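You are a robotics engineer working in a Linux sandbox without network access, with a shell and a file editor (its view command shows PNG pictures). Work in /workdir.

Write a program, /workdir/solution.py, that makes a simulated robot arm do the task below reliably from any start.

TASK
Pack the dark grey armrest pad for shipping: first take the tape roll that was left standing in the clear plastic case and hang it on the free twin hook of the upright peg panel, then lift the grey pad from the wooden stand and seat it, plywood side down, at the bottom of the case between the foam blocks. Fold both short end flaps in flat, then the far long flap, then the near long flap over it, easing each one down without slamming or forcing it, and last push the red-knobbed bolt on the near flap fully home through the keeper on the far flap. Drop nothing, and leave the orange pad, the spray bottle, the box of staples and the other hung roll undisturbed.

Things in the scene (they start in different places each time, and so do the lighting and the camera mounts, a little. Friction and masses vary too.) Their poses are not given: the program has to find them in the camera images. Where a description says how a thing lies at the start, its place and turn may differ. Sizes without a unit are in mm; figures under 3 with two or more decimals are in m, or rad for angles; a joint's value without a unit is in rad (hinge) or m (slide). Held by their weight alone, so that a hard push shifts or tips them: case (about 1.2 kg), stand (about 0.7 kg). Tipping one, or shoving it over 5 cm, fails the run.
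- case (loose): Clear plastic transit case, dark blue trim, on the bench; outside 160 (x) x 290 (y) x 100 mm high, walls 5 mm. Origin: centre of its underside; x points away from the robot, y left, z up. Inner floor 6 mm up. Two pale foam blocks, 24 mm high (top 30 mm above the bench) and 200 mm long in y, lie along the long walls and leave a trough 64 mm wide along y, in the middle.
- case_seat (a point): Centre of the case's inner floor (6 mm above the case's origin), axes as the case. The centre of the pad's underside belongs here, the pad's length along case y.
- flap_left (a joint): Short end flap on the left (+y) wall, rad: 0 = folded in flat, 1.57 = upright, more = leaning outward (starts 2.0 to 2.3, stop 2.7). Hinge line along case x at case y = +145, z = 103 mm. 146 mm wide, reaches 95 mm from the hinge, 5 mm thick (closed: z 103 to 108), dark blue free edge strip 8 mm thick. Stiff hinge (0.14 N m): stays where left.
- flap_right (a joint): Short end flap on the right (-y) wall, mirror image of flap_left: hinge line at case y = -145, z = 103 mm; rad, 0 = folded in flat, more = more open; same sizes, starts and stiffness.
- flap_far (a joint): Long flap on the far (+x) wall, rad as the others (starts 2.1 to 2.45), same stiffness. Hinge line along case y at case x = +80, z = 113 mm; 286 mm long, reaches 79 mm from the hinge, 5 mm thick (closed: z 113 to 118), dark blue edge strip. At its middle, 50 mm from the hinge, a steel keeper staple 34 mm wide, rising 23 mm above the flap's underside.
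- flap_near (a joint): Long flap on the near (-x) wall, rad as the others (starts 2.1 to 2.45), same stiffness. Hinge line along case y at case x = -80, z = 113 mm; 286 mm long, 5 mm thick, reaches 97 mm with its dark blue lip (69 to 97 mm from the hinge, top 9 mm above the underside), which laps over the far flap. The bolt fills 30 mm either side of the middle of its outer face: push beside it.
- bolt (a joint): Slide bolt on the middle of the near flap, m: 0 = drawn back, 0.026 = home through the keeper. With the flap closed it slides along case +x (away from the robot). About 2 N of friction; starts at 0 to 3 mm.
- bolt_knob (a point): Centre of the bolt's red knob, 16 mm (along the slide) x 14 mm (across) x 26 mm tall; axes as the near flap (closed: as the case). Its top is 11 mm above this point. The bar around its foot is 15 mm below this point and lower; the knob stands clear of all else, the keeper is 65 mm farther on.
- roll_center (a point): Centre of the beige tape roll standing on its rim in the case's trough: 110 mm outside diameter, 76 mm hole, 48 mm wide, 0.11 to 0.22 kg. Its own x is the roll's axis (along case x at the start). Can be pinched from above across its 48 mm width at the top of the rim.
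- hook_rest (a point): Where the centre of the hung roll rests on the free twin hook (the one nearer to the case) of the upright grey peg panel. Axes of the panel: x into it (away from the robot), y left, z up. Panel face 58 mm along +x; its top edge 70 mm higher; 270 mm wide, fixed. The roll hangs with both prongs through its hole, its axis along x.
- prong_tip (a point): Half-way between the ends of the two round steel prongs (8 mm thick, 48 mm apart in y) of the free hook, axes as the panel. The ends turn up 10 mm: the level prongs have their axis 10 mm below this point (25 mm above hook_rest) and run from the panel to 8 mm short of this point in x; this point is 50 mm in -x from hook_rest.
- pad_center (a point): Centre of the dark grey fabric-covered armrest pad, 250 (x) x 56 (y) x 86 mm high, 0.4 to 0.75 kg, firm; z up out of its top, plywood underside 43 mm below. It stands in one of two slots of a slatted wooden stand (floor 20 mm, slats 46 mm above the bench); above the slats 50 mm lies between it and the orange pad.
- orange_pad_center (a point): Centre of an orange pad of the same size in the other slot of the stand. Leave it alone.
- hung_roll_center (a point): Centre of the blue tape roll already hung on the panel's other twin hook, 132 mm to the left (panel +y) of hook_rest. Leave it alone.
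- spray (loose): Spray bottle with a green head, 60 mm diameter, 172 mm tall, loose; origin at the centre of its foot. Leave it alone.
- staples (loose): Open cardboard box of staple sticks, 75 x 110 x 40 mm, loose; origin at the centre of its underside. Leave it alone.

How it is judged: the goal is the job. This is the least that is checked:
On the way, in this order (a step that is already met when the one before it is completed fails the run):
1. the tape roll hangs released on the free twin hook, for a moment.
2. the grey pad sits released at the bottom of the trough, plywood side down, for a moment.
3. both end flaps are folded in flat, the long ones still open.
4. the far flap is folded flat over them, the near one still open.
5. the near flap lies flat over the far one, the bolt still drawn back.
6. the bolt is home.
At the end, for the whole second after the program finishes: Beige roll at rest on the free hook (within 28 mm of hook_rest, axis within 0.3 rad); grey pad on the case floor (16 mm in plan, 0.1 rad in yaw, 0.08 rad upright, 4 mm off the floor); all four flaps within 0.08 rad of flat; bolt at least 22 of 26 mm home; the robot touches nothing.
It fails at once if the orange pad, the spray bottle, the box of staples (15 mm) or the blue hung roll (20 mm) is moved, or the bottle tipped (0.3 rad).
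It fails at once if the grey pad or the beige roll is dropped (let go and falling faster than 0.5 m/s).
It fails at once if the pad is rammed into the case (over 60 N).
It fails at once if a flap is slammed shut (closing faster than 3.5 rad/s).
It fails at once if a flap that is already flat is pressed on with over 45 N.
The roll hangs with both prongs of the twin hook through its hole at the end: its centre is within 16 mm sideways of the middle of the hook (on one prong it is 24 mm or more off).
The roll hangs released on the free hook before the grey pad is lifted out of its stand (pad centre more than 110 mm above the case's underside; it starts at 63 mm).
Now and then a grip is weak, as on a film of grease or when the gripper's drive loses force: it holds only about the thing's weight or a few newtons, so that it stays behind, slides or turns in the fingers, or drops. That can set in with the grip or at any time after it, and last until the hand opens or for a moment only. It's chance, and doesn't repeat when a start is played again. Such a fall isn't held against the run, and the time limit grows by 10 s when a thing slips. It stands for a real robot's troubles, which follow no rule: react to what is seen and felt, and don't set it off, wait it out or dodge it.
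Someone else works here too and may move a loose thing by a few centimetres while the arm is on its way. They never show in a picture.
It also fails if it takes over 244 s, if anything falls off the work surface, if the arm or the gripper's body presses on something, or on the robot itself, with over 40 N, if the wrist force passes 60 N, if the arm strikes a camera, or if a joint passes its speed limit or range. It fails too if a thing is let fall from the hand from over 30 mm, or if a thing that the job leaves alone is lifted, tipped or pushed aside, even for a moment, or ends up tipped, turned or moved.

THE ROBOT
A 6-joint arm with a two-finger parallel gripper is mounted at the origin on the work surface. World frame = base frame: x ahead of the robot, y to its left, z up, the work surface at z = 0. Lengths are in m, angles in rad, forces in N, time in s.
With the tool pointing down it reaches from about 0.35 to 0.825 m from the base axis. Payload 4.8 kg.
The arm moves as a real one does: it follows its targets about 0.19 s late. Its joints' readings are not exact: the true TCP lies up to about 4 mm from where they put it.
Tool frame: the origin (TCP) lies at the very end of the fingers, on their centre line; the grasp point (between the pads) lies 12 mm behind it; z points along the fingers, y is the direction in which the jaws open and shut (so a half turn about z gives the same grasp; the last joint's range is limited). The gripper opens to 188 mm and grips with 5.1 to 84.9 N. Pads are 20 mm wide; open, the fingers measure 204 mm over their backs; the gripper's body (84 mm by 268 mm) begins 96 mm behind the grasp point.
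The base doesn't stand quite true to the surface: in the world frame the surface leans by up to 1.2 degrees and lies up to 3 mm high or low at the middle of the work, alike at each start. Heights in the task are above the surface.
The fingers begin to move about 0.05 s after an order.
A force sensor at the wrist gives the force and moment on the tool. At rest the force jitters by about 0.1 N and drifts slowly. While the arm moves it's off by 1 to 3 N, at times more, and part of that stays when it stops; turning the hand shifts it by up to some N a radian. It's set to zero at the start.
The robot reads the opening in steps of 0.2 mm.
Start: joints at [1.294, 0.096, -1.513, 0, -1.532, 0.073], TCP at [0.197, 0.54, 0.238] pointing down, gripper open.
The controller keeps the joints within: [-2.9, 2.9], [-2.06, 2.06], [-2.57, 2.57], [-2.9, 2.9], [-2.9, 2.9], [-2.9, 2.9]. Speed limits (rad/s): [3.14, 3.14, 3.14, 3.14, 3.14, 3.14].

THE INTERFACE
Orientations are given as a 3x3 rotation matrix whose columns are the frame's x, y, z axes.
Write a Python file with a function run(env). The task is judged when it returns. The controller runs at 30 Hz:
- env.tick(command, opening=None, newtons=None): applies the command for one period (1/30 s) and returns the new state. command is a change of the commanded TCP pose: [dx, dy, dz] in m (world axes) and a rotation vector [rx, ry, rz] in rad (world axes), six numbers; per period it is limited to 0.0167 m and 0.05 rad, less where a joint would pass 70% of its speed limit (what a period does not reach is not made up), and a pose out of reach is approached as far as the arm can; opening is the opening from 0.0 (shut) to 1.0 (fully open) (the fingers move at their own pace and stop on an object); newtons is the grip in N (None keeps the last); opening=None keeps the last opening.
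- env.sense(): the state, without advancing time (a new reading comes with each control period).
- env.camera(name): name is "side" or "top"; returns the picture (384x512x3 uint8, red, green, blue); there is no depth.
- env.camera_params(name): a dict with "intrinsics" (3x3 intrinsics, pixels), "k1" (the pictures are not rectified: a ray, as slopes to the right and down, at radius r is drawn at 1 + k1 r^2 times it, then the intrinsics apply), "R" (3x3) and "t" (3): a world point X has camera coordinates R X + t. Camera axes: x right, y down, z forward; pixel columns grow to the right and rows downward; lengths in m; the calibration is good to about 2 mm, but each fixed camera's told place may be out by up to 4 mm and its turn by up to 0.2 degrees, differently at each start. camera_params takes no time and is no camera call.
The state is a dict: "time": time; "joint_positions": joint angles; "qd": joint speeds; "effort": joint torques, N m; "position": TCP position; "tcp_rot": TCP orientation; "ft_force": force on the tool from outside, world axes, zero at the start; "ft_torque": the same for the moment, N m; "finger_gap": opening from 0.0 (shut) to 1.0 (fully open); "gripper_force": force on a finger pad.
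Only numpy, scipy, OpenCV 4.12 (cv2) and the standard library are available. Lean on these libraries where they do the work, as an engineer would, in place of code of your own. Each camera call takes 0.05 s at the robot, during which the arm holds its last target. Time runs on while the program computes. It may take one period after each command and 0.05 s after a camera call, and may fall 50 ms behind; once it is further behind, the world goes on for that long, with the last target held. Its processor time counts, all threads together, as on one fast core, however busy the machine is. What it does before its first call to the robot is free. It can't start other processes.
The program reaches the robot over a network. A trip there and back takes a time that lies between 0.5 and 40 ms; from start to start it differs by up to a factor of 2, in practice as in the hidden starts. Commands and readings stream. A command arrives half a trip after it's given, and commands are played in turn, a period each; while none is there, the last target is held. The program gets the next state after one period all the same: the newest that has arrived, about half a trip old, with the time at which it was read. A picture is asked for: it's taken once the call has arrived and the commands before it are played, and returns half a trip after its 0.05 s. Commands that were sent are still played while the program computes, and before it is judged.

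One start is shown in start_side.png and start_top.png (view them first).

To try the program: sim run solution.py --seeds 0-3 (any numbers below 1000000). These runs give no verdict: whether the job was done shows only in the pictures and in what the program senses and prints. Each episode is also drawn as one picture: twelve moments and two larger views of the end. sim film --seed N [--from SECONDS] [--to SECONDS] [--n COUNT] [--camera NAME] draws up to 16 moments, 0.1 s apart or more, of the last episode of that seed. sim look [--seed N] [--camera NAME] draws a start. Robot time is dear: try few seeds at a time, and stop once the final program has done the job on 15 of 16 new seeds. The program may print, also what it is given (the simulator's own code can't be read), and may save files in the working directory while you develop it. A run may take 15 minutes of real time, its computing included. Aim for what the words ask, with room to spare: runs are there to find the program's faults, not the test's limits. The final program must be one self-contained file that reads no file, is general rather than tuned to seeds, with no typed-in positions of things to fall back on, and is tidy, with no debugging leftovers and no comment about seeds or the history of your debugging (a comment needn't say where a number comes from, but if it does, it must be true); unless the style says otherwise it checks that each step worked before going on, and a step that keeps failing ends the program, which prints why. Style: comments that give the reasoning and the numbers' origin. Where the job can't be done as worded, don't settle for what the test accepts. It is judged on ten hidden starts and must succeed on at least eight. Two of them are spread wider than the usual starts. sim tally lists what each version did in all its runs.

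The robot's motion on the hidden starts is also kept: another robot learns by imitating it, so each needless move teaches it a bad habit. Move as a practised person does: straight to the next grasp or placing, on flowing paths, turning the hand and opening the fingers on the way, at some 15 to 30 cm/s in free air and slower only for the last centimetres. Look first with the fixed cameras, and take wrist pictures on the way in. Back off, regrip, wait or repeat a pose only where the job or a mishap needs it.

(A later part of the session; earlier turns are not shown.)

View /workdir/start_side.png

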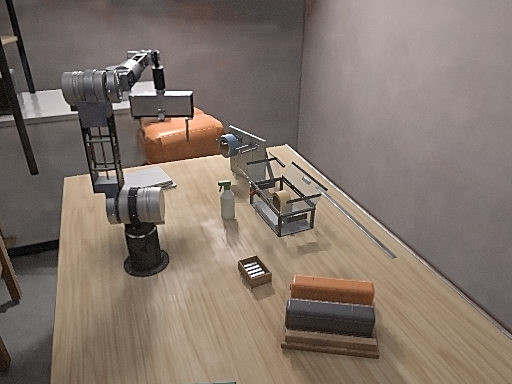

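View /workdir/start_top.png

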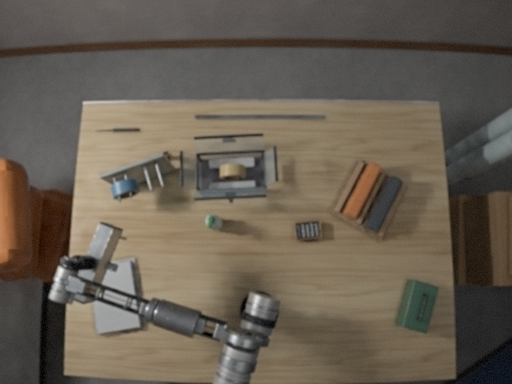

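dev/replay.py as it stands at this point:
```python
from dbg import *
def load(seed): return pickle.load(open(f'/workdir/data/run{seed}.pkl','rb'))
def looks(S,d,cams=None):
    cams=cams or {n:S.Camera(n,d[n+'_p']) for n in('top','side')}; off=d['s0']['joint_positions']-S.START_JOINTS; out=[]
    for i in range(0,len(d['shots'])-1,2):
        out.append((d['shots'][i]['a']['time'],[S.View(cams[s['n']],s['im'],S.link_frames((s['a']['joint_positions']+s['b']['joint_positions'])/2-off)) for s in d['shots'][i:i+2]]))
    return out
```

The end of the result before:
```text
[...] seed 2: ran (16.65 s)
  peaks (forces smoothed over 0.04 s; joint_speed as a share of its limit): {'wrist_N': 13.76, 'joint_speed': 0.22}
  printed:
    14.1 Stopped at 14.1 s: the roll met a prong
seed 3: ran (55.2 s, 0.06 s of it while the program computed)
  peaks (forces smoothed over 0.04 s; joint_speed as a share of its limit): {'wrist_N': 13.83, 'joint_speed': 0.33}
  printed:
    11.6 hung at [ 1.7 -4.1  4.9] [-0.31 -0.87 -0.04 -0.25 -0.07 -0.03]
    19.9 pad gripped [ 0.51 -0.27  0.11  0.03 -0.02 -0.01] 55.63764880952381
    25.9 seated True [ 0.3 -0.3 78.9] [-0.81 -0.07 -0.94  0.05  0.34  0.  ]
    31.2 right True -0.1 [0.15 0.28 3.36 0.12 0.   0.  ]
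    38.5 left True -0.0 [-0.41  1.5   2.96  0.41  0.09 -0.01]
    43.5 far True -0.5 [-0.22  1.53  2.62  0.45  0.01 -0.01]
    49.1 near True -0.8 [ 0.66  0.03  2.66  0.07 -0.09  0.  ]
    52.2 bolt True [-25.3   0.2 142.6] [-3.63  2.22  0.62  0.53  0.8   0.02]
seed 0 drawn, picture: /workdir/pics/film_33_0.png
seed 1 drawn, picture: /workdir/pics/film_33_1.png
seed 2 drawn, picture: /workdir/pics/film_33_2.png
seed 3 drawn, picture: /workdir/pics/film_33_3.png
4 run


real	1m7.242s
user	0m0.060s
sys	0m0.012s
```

```bash
cd /workdir; for s in 0 1 2 3; do echo == $s; python3 dev/plot.py $s; cp /tmp/plot.png /tmp/plot$s.png; done
```

View /tmp/plot0.png

View /tmp/plot2.png

View /workdir/pics/film_33_0.png

```text
== 0
0.1 calibrate [-1.1  -0.98] 1.00
0.1 calibrate [ 0.86 -0.26] 1.00
0.3 find_case 597.2 70.0 -1.1 -116.4 2251.9 2253.1 2199.1 2303.2 q0.92
0.3 find_roll 605.6 121.5 60.1 -132.5 q0.74
0.3 find_hook 508.4 452.2 170.5 101.7 -4.0 q0.93
0.3 find_bottle (array([0.398, 0.224]), 1.3252454996109009)
0.3 >take_roll
3.4 find_case 597.4 70.3 -1.0 -116.4 2235.9 2256.4 2179.6 2312.9 q0.90
3.4 find_roll 604.1 120.2 60.2 -114.4 q0.80
5.1 calibrate [ 0.34 -0.1 ] 1.00
5.1 calibrate [0.3 0.3] 0.92
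5.1 find_hook 508.4 452.8 170.1 101.8 -4.4 q0.92
5.2 find_roll 605.6 122.5 60.3 -131.9 q0.71
5.2 >hang_roll
11.6 >take_pad
11.7 find_pad 521.7 -291.5 62.2 31.2 q0.79
15.0 find_pad 471.2 -294.6 63.0 24.3 q0.47
16.3 find_pad 523.4 -289.4 61.6 36.9 q0.83
17.5 find_pad 516.0 -321.6 64.2 -227.1 q0.28
18.6 find_pad 474.4 -293.6 62.7 53.3 q0.49
21.2 calibrate [ 0.07 -0.51] 1.00
21.2 calibrate [0.39 0.64] 0.89
21.2 >seat_pad
24.2 find_case 596.6 71.4 -0.7 -116.5 2234.4 2254.4 2165.6 2312.2 q0.84
== 1
0.1 calibrate [-2.17  0.92] 0.96
0.2 calibrate [1.12 1.22] 0.89
0.3 find_case 564.3 74.5 -1.0 103.7 2152.6 2102.9 2080.7 2331.0 q0.96
0.4 find_roll 564.8 67.5 60.0 112.1 q0.77
0.4 find_hook 454.3 419.2 175.0 251.1 -3.8 q0.86
0.4 find_bottle (array([0.406, 0.244]), 1.1812376976013184)
0.4 >take_roll
3.5 find_case 564.3 74.4 -0.8 102.7 2152.6 2102.4 2096.7 2332.3 q0.94
3.5 find_roll 565.3 67.2 60.3 106.2 q0.65
5.2 calibrate [-0.55 -0.19] 0.87
5.2 calibrate [ 0.71 -0.32] 0.91
5.2 find_hook 453.5 418.2 175.0 249.8 -4.2 q0.87
5.3 find_roll 563.2 66.3 60.3 111.4 q0.75
5.3 >hang_roll
12.0 >take_pad
12.0 find_pad 578.2 -369.8 62.4 -131.9 q0.79
15.7 find_pad 578.6 -387.6 62.5 -353.9 q0.23
16.8 find_pad 525.5 -363.4 62.8 -121.8 q0.47
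17.9 find_pad 584.4 -357.6 62.3 10.5 q0.31
19.2 find_pad 523.0 -363.5 62.8 -135.8 q0.49
22.0 calibrate [-0.52 -0.01] 1.00
22.0 calibrate [0.36 0.06] 0.75
22.0 >seat_pad
25.2 find_case 562.2 74.2 -0.8 104.6 2139.5 2109.4 2108.0 2311.7 q0.90
== 2
0.1 calibrate [-0.78 -1.46] 1.00
0.2 calibrate [ 0.64 -0.56] 0.89
0.3 find_case 563.4 -97.6 0.0 -95.2 2180.0 2222.0 2198.6 2437.0 q0.93
0.4 find_roll 566.7 -69.4 61.3 -146.5 q0.75
0.4 find_hook 399.9 425.0 174.0 140.7 -4.8 q0.94
0.4 find_bottle (array([0.358, 0.212]), 0.9803364276885986)
0.4 >take_roll
3.9 find_case 562.8 -98.3 0.4 -94.9 2177.1 2219.8 2165.5 2446.9 q0.93
4.0 find_roll 562.1 -78.1 61.9 -113.2 q0.78
5.0 find_case 563.6 -97.1 -0.1 -94.5 2166.7 2221.7 2169.7 2441.5 q0.90
5.0 find_roll 566.8 -67.9 61.0 -119.2 q0.67
6.1 find_case 563.5 -97.1 -0.1 -94.2 2167.1 2221.3 2178.6 2440.3 q0.90
6.1 find_roll 563.6 -77.4 61.1 -140.8 q0.88
7.1 find_case 563.7 -97.1 -0.1 -94.8 2167.3 2221.6 2169.6 2442.2 q0.90
7.1 find_roll 566.9 -67.4 61.0 -118.1 q0.72
9.6 calibrate [ 0.27 -0.4 ] 0.84
9.6 calibrate [ 0.42 -0.93] 0.74
9.6 find_hook 399.6 426.0 171.6 139.6 -5.2 q0.92
9.6 find_roll 569.7 -52.4 61.1 -89.3 q0.84
9.6 >hang_roll
== 3
0.1 calibrate [0.08 0.08] 0.97
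0.1 calibrate [1.35 1.34] 1.00
0.3 find_case 610.7 12.0 -0.1 85.9 2055.6 2112.4 2400.7 2451.2 q0.94
0.3 find_roll 611.1 12.2 61.4 64.7 q0.83
0.3 find_hook 515.7 388.4 171.9 267.6 -3.5 q0.94
0.3 find_bottle (array([0.378, 0.14 ]), 1.3269447088241577)
0.3 >take_roll
3.7 find_case 610.7 12.2 0.1 85.9 2048.7 2115.2 2396.1 2458.2 q0.92
3.8 find_roll 609.7 6.4 62.0 86.6 q0.77
5.5 calibrate [ 0.45 -0.47] 0.79
5.5 calibrate [ 0.19 -0.7 ] 0.68
5.5 find_hook 515.4 389.5 169.9 267.1 -3.8 q0.94
5.5 find_roll 610.0 12.4 61.2 65.4 q0.83
5.5 >hang_roll
12.1 >take_pad
12.1 find_pad 403.1 -469.9 63.3 -329.5 q0.60
15.9 find_pad 373.9 -501.0 62.6 -339.7 q0.34
17.1 find_pad 403.1 -469.8 63.1 -321.6 q0.56
18.2 find_pad 403.1 -470.0 62.9 -318.5 q0.55
19.9 calibrate [ 1.11 -0.59] 0.96
19.9 calibrate [0.43 1.31] 0.57
19.9 >seat_pad
23.5 find_case 608.8 13.8 -0.5 91.4 2037.6 2111.9 2368.8 2449.9 q0.83
26.0 calibrate [0.05 0.11] 0.69
26.0 calibrate [-0.15 -0.18] 0.76
26.5 >fold 1
27.8 find_case 608.6 12.4 -0.4 84.1 2056.7 0.0 2405.1 2447.9 q0.91
31.2 >fold 0
33.0 find_case 609.1 14.2 -0.7 87.4 2166.2 0.0 2392.6 2446.0 q0.93
34.0 find_case 609.1 13.2 -0.4 88.5 2057.0 0.0 2390.9 2444.8 q0.93
35.1 find_case 609.0 13.3 -0.4 88.1 0.0 0.0 2389.2 2446.0 q0.92
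38.5 >fold 2
39.9 find_case 608.6 13.1 0.1 86.8 0.0 0.0 0.0 2455.0 q0.84
43.5 >fold 3
44.9 find_case 610.2 13.3 0.4 81.8 0.0 0.0 0.0 0.0 q0.70
49.1 >shoot_bolt
```

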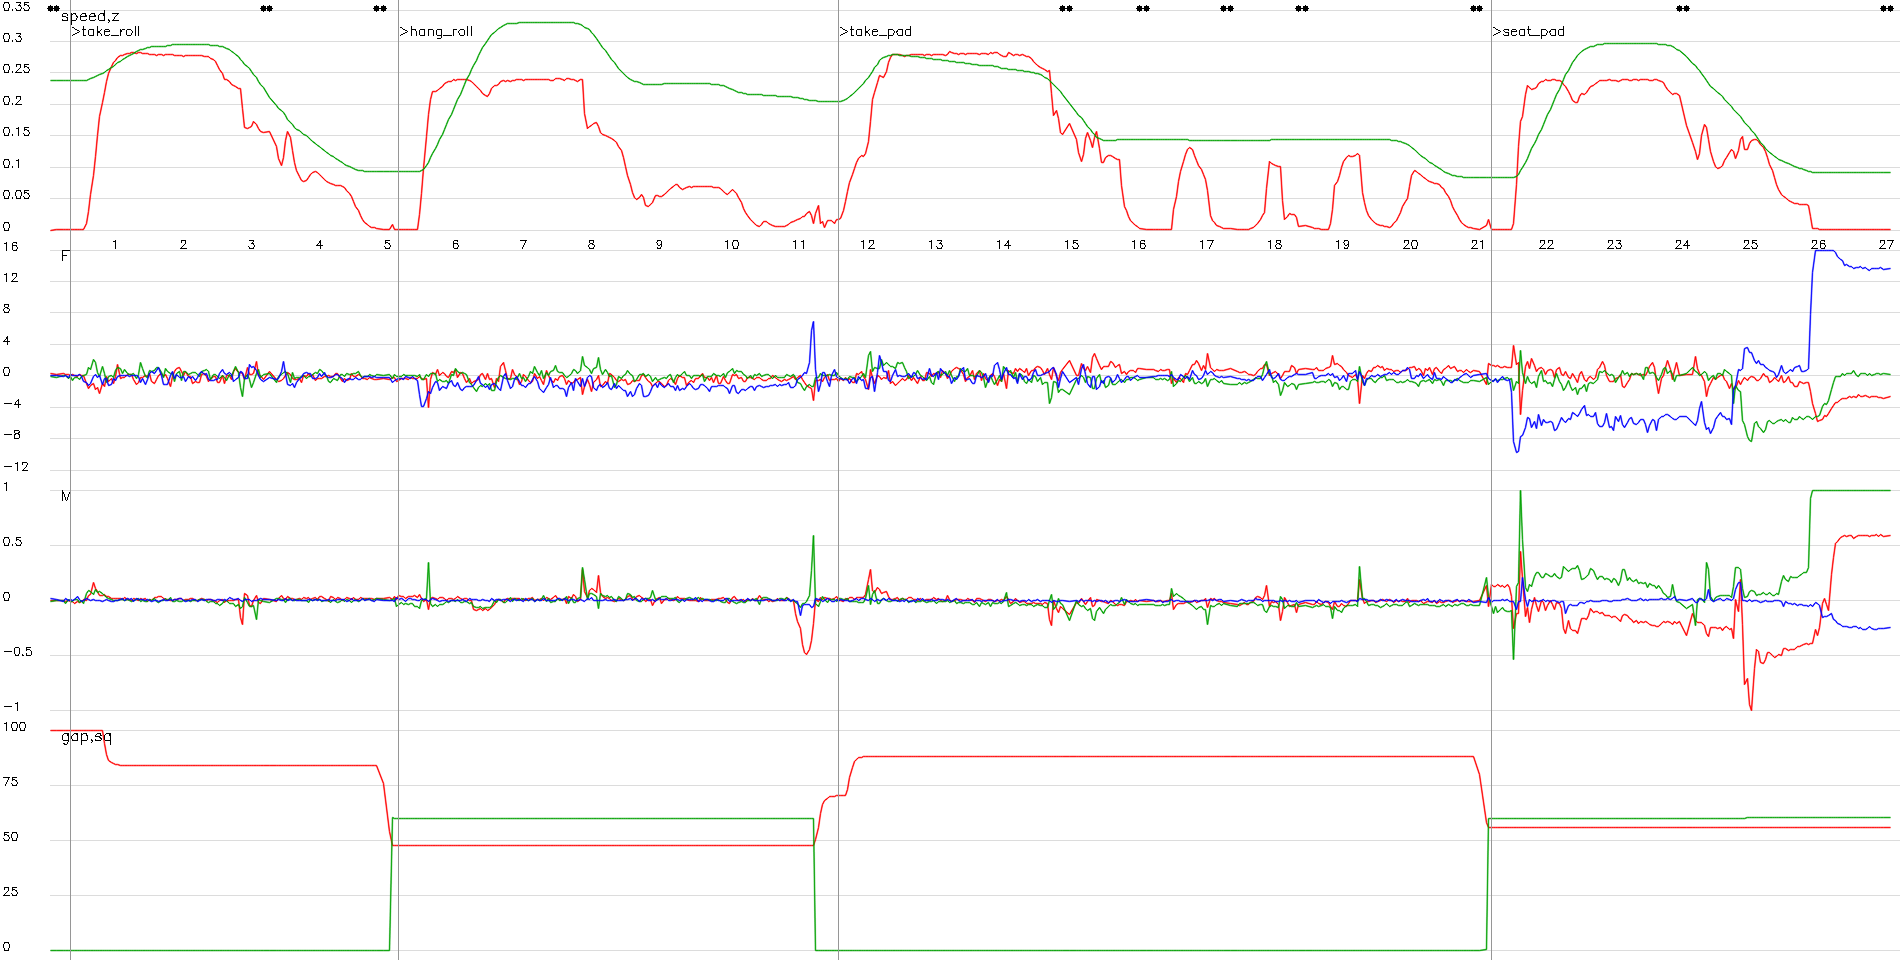

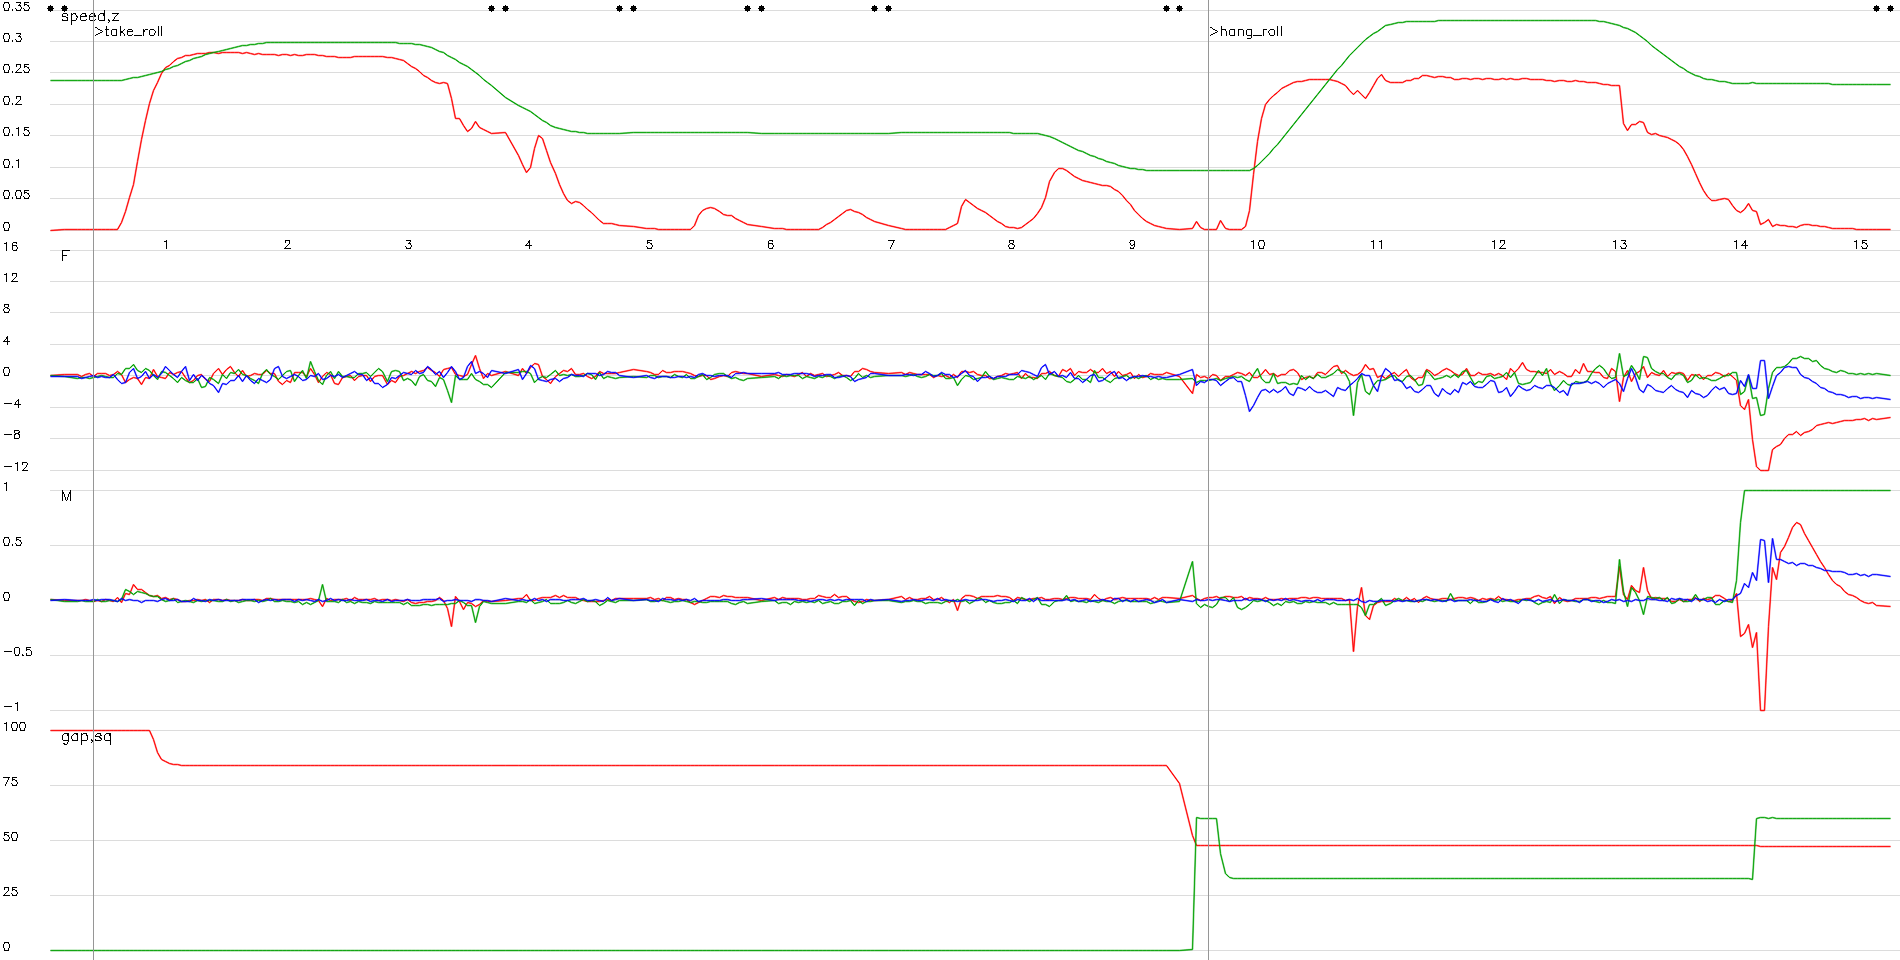

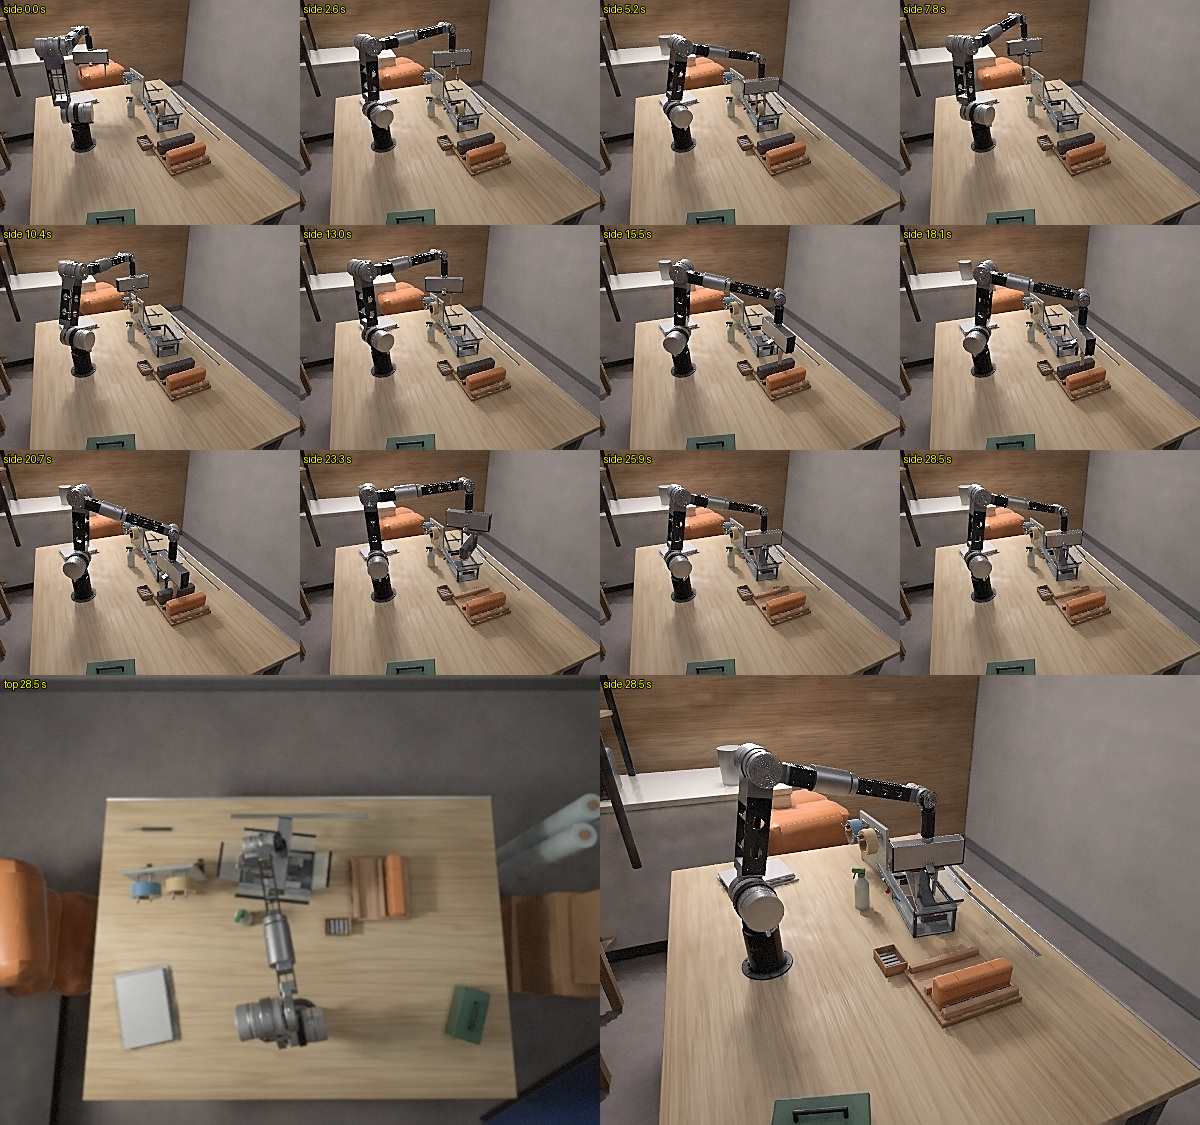

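View /tmp/plot3.png

```bash
cd /workdir; python3 - <<'E'
import sys; sys.path.insert(0,'dev')
from replay import *
S=module('solution.py'); rec=hook(S); ims=[]
for s,ts in((0,(15,16.3)),(1,(15.7,)),(3,(15.9,17.1)),(4,(20.1,))):
    L=looks(S,load(s)); [S.calibrate(v) for v in L[0][1]]; p=S.find_pad(L[0][1]).p
    for t in ts:
        vs=min(L,key=lambda l:abs(l[0]-t+0.2))[1]; rec.clear()
        f=S.fit(lambda p:[S.upright(p)],S.pad_marks,p,[.02,.02,.001,.1],vs); print(s,t,(f.p-p)*1e3,f.quality); ims.append(np.hstack([draw(S,rec,v,4,(115,110)) for v in vs]))
sheet(ims,'/tmp/a.png')
E
```

View /tmp/a.png

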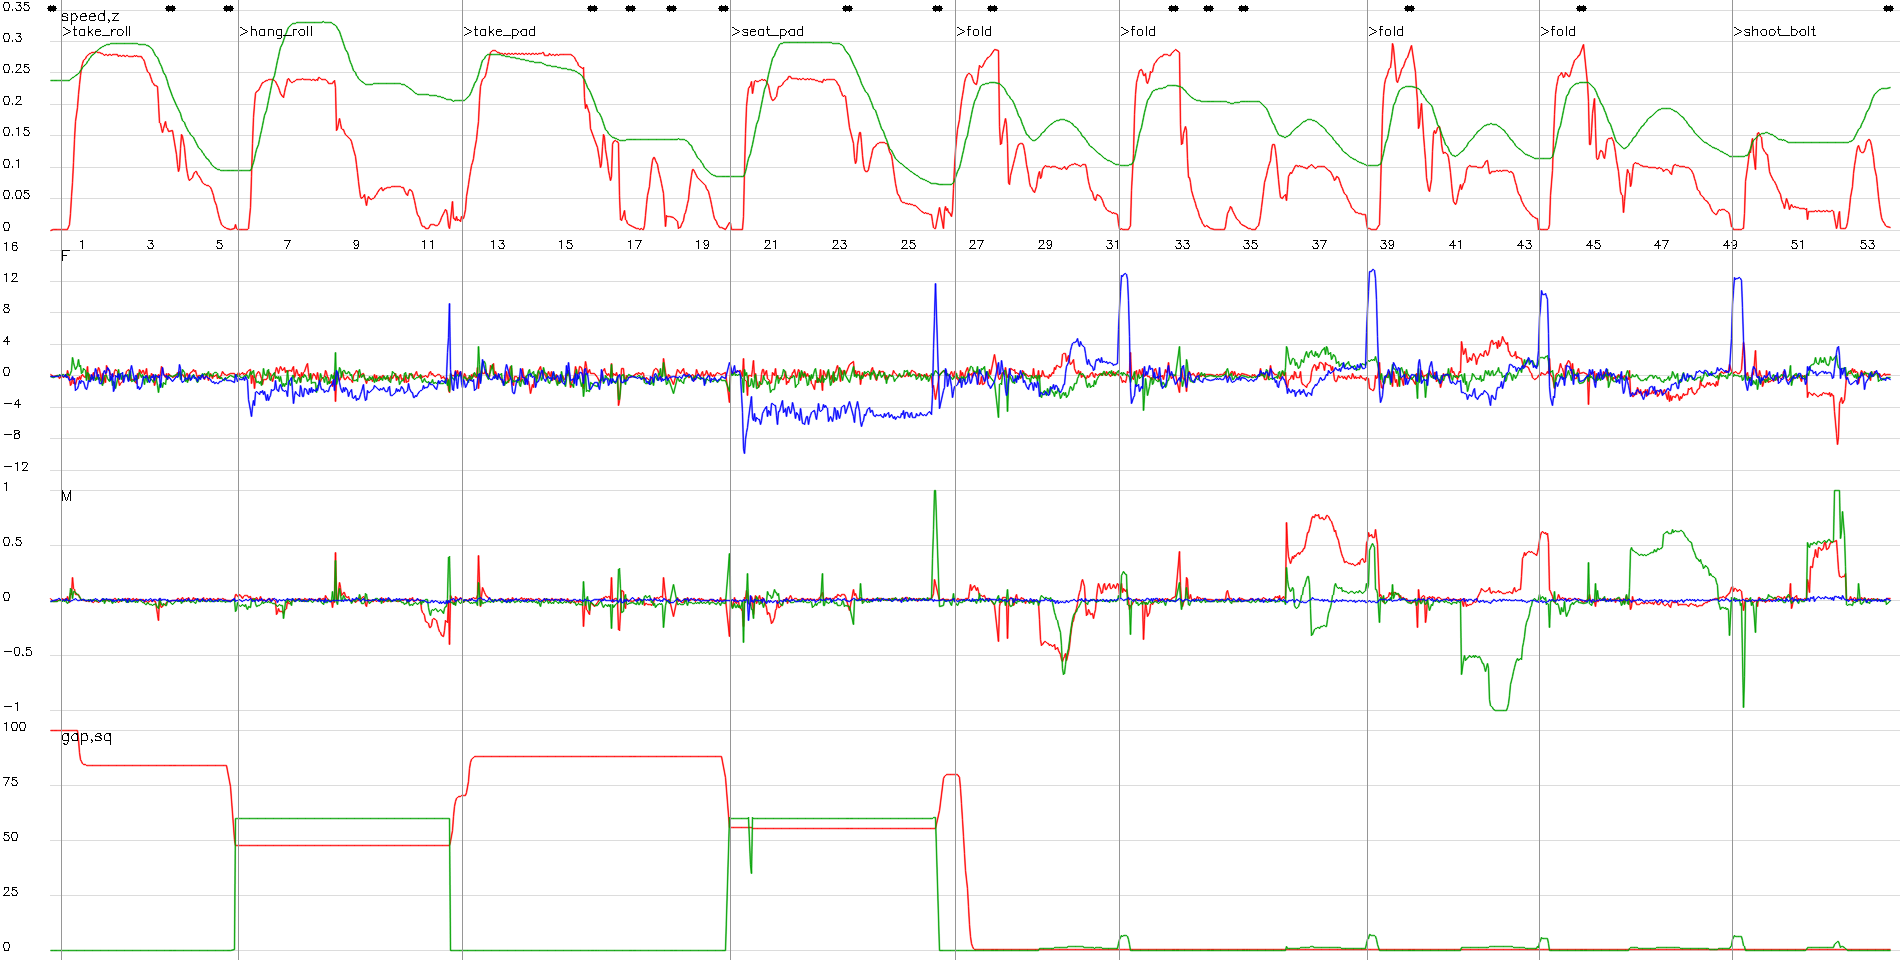

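```text
0 15 [ 2.644  2.109 -0.875  2.068] 0.8157894736842105
0 16.3 [ 2.196  2.413 -0.99   1.644] 0.8179920080936316
1 15.7 [ 3.434  0.317 -0.564 -1.696] 0.8561999003092448
3 15.9 [ 0.077  0.     0.261 19.678] 0.5476190476190477
3 17.1 [-0.133  0.122  0.346  9.   ] 0.5551639199256897
4 20.1 [ 0.778  0.759 -0.628  4.521] 0.8571162556493005
```

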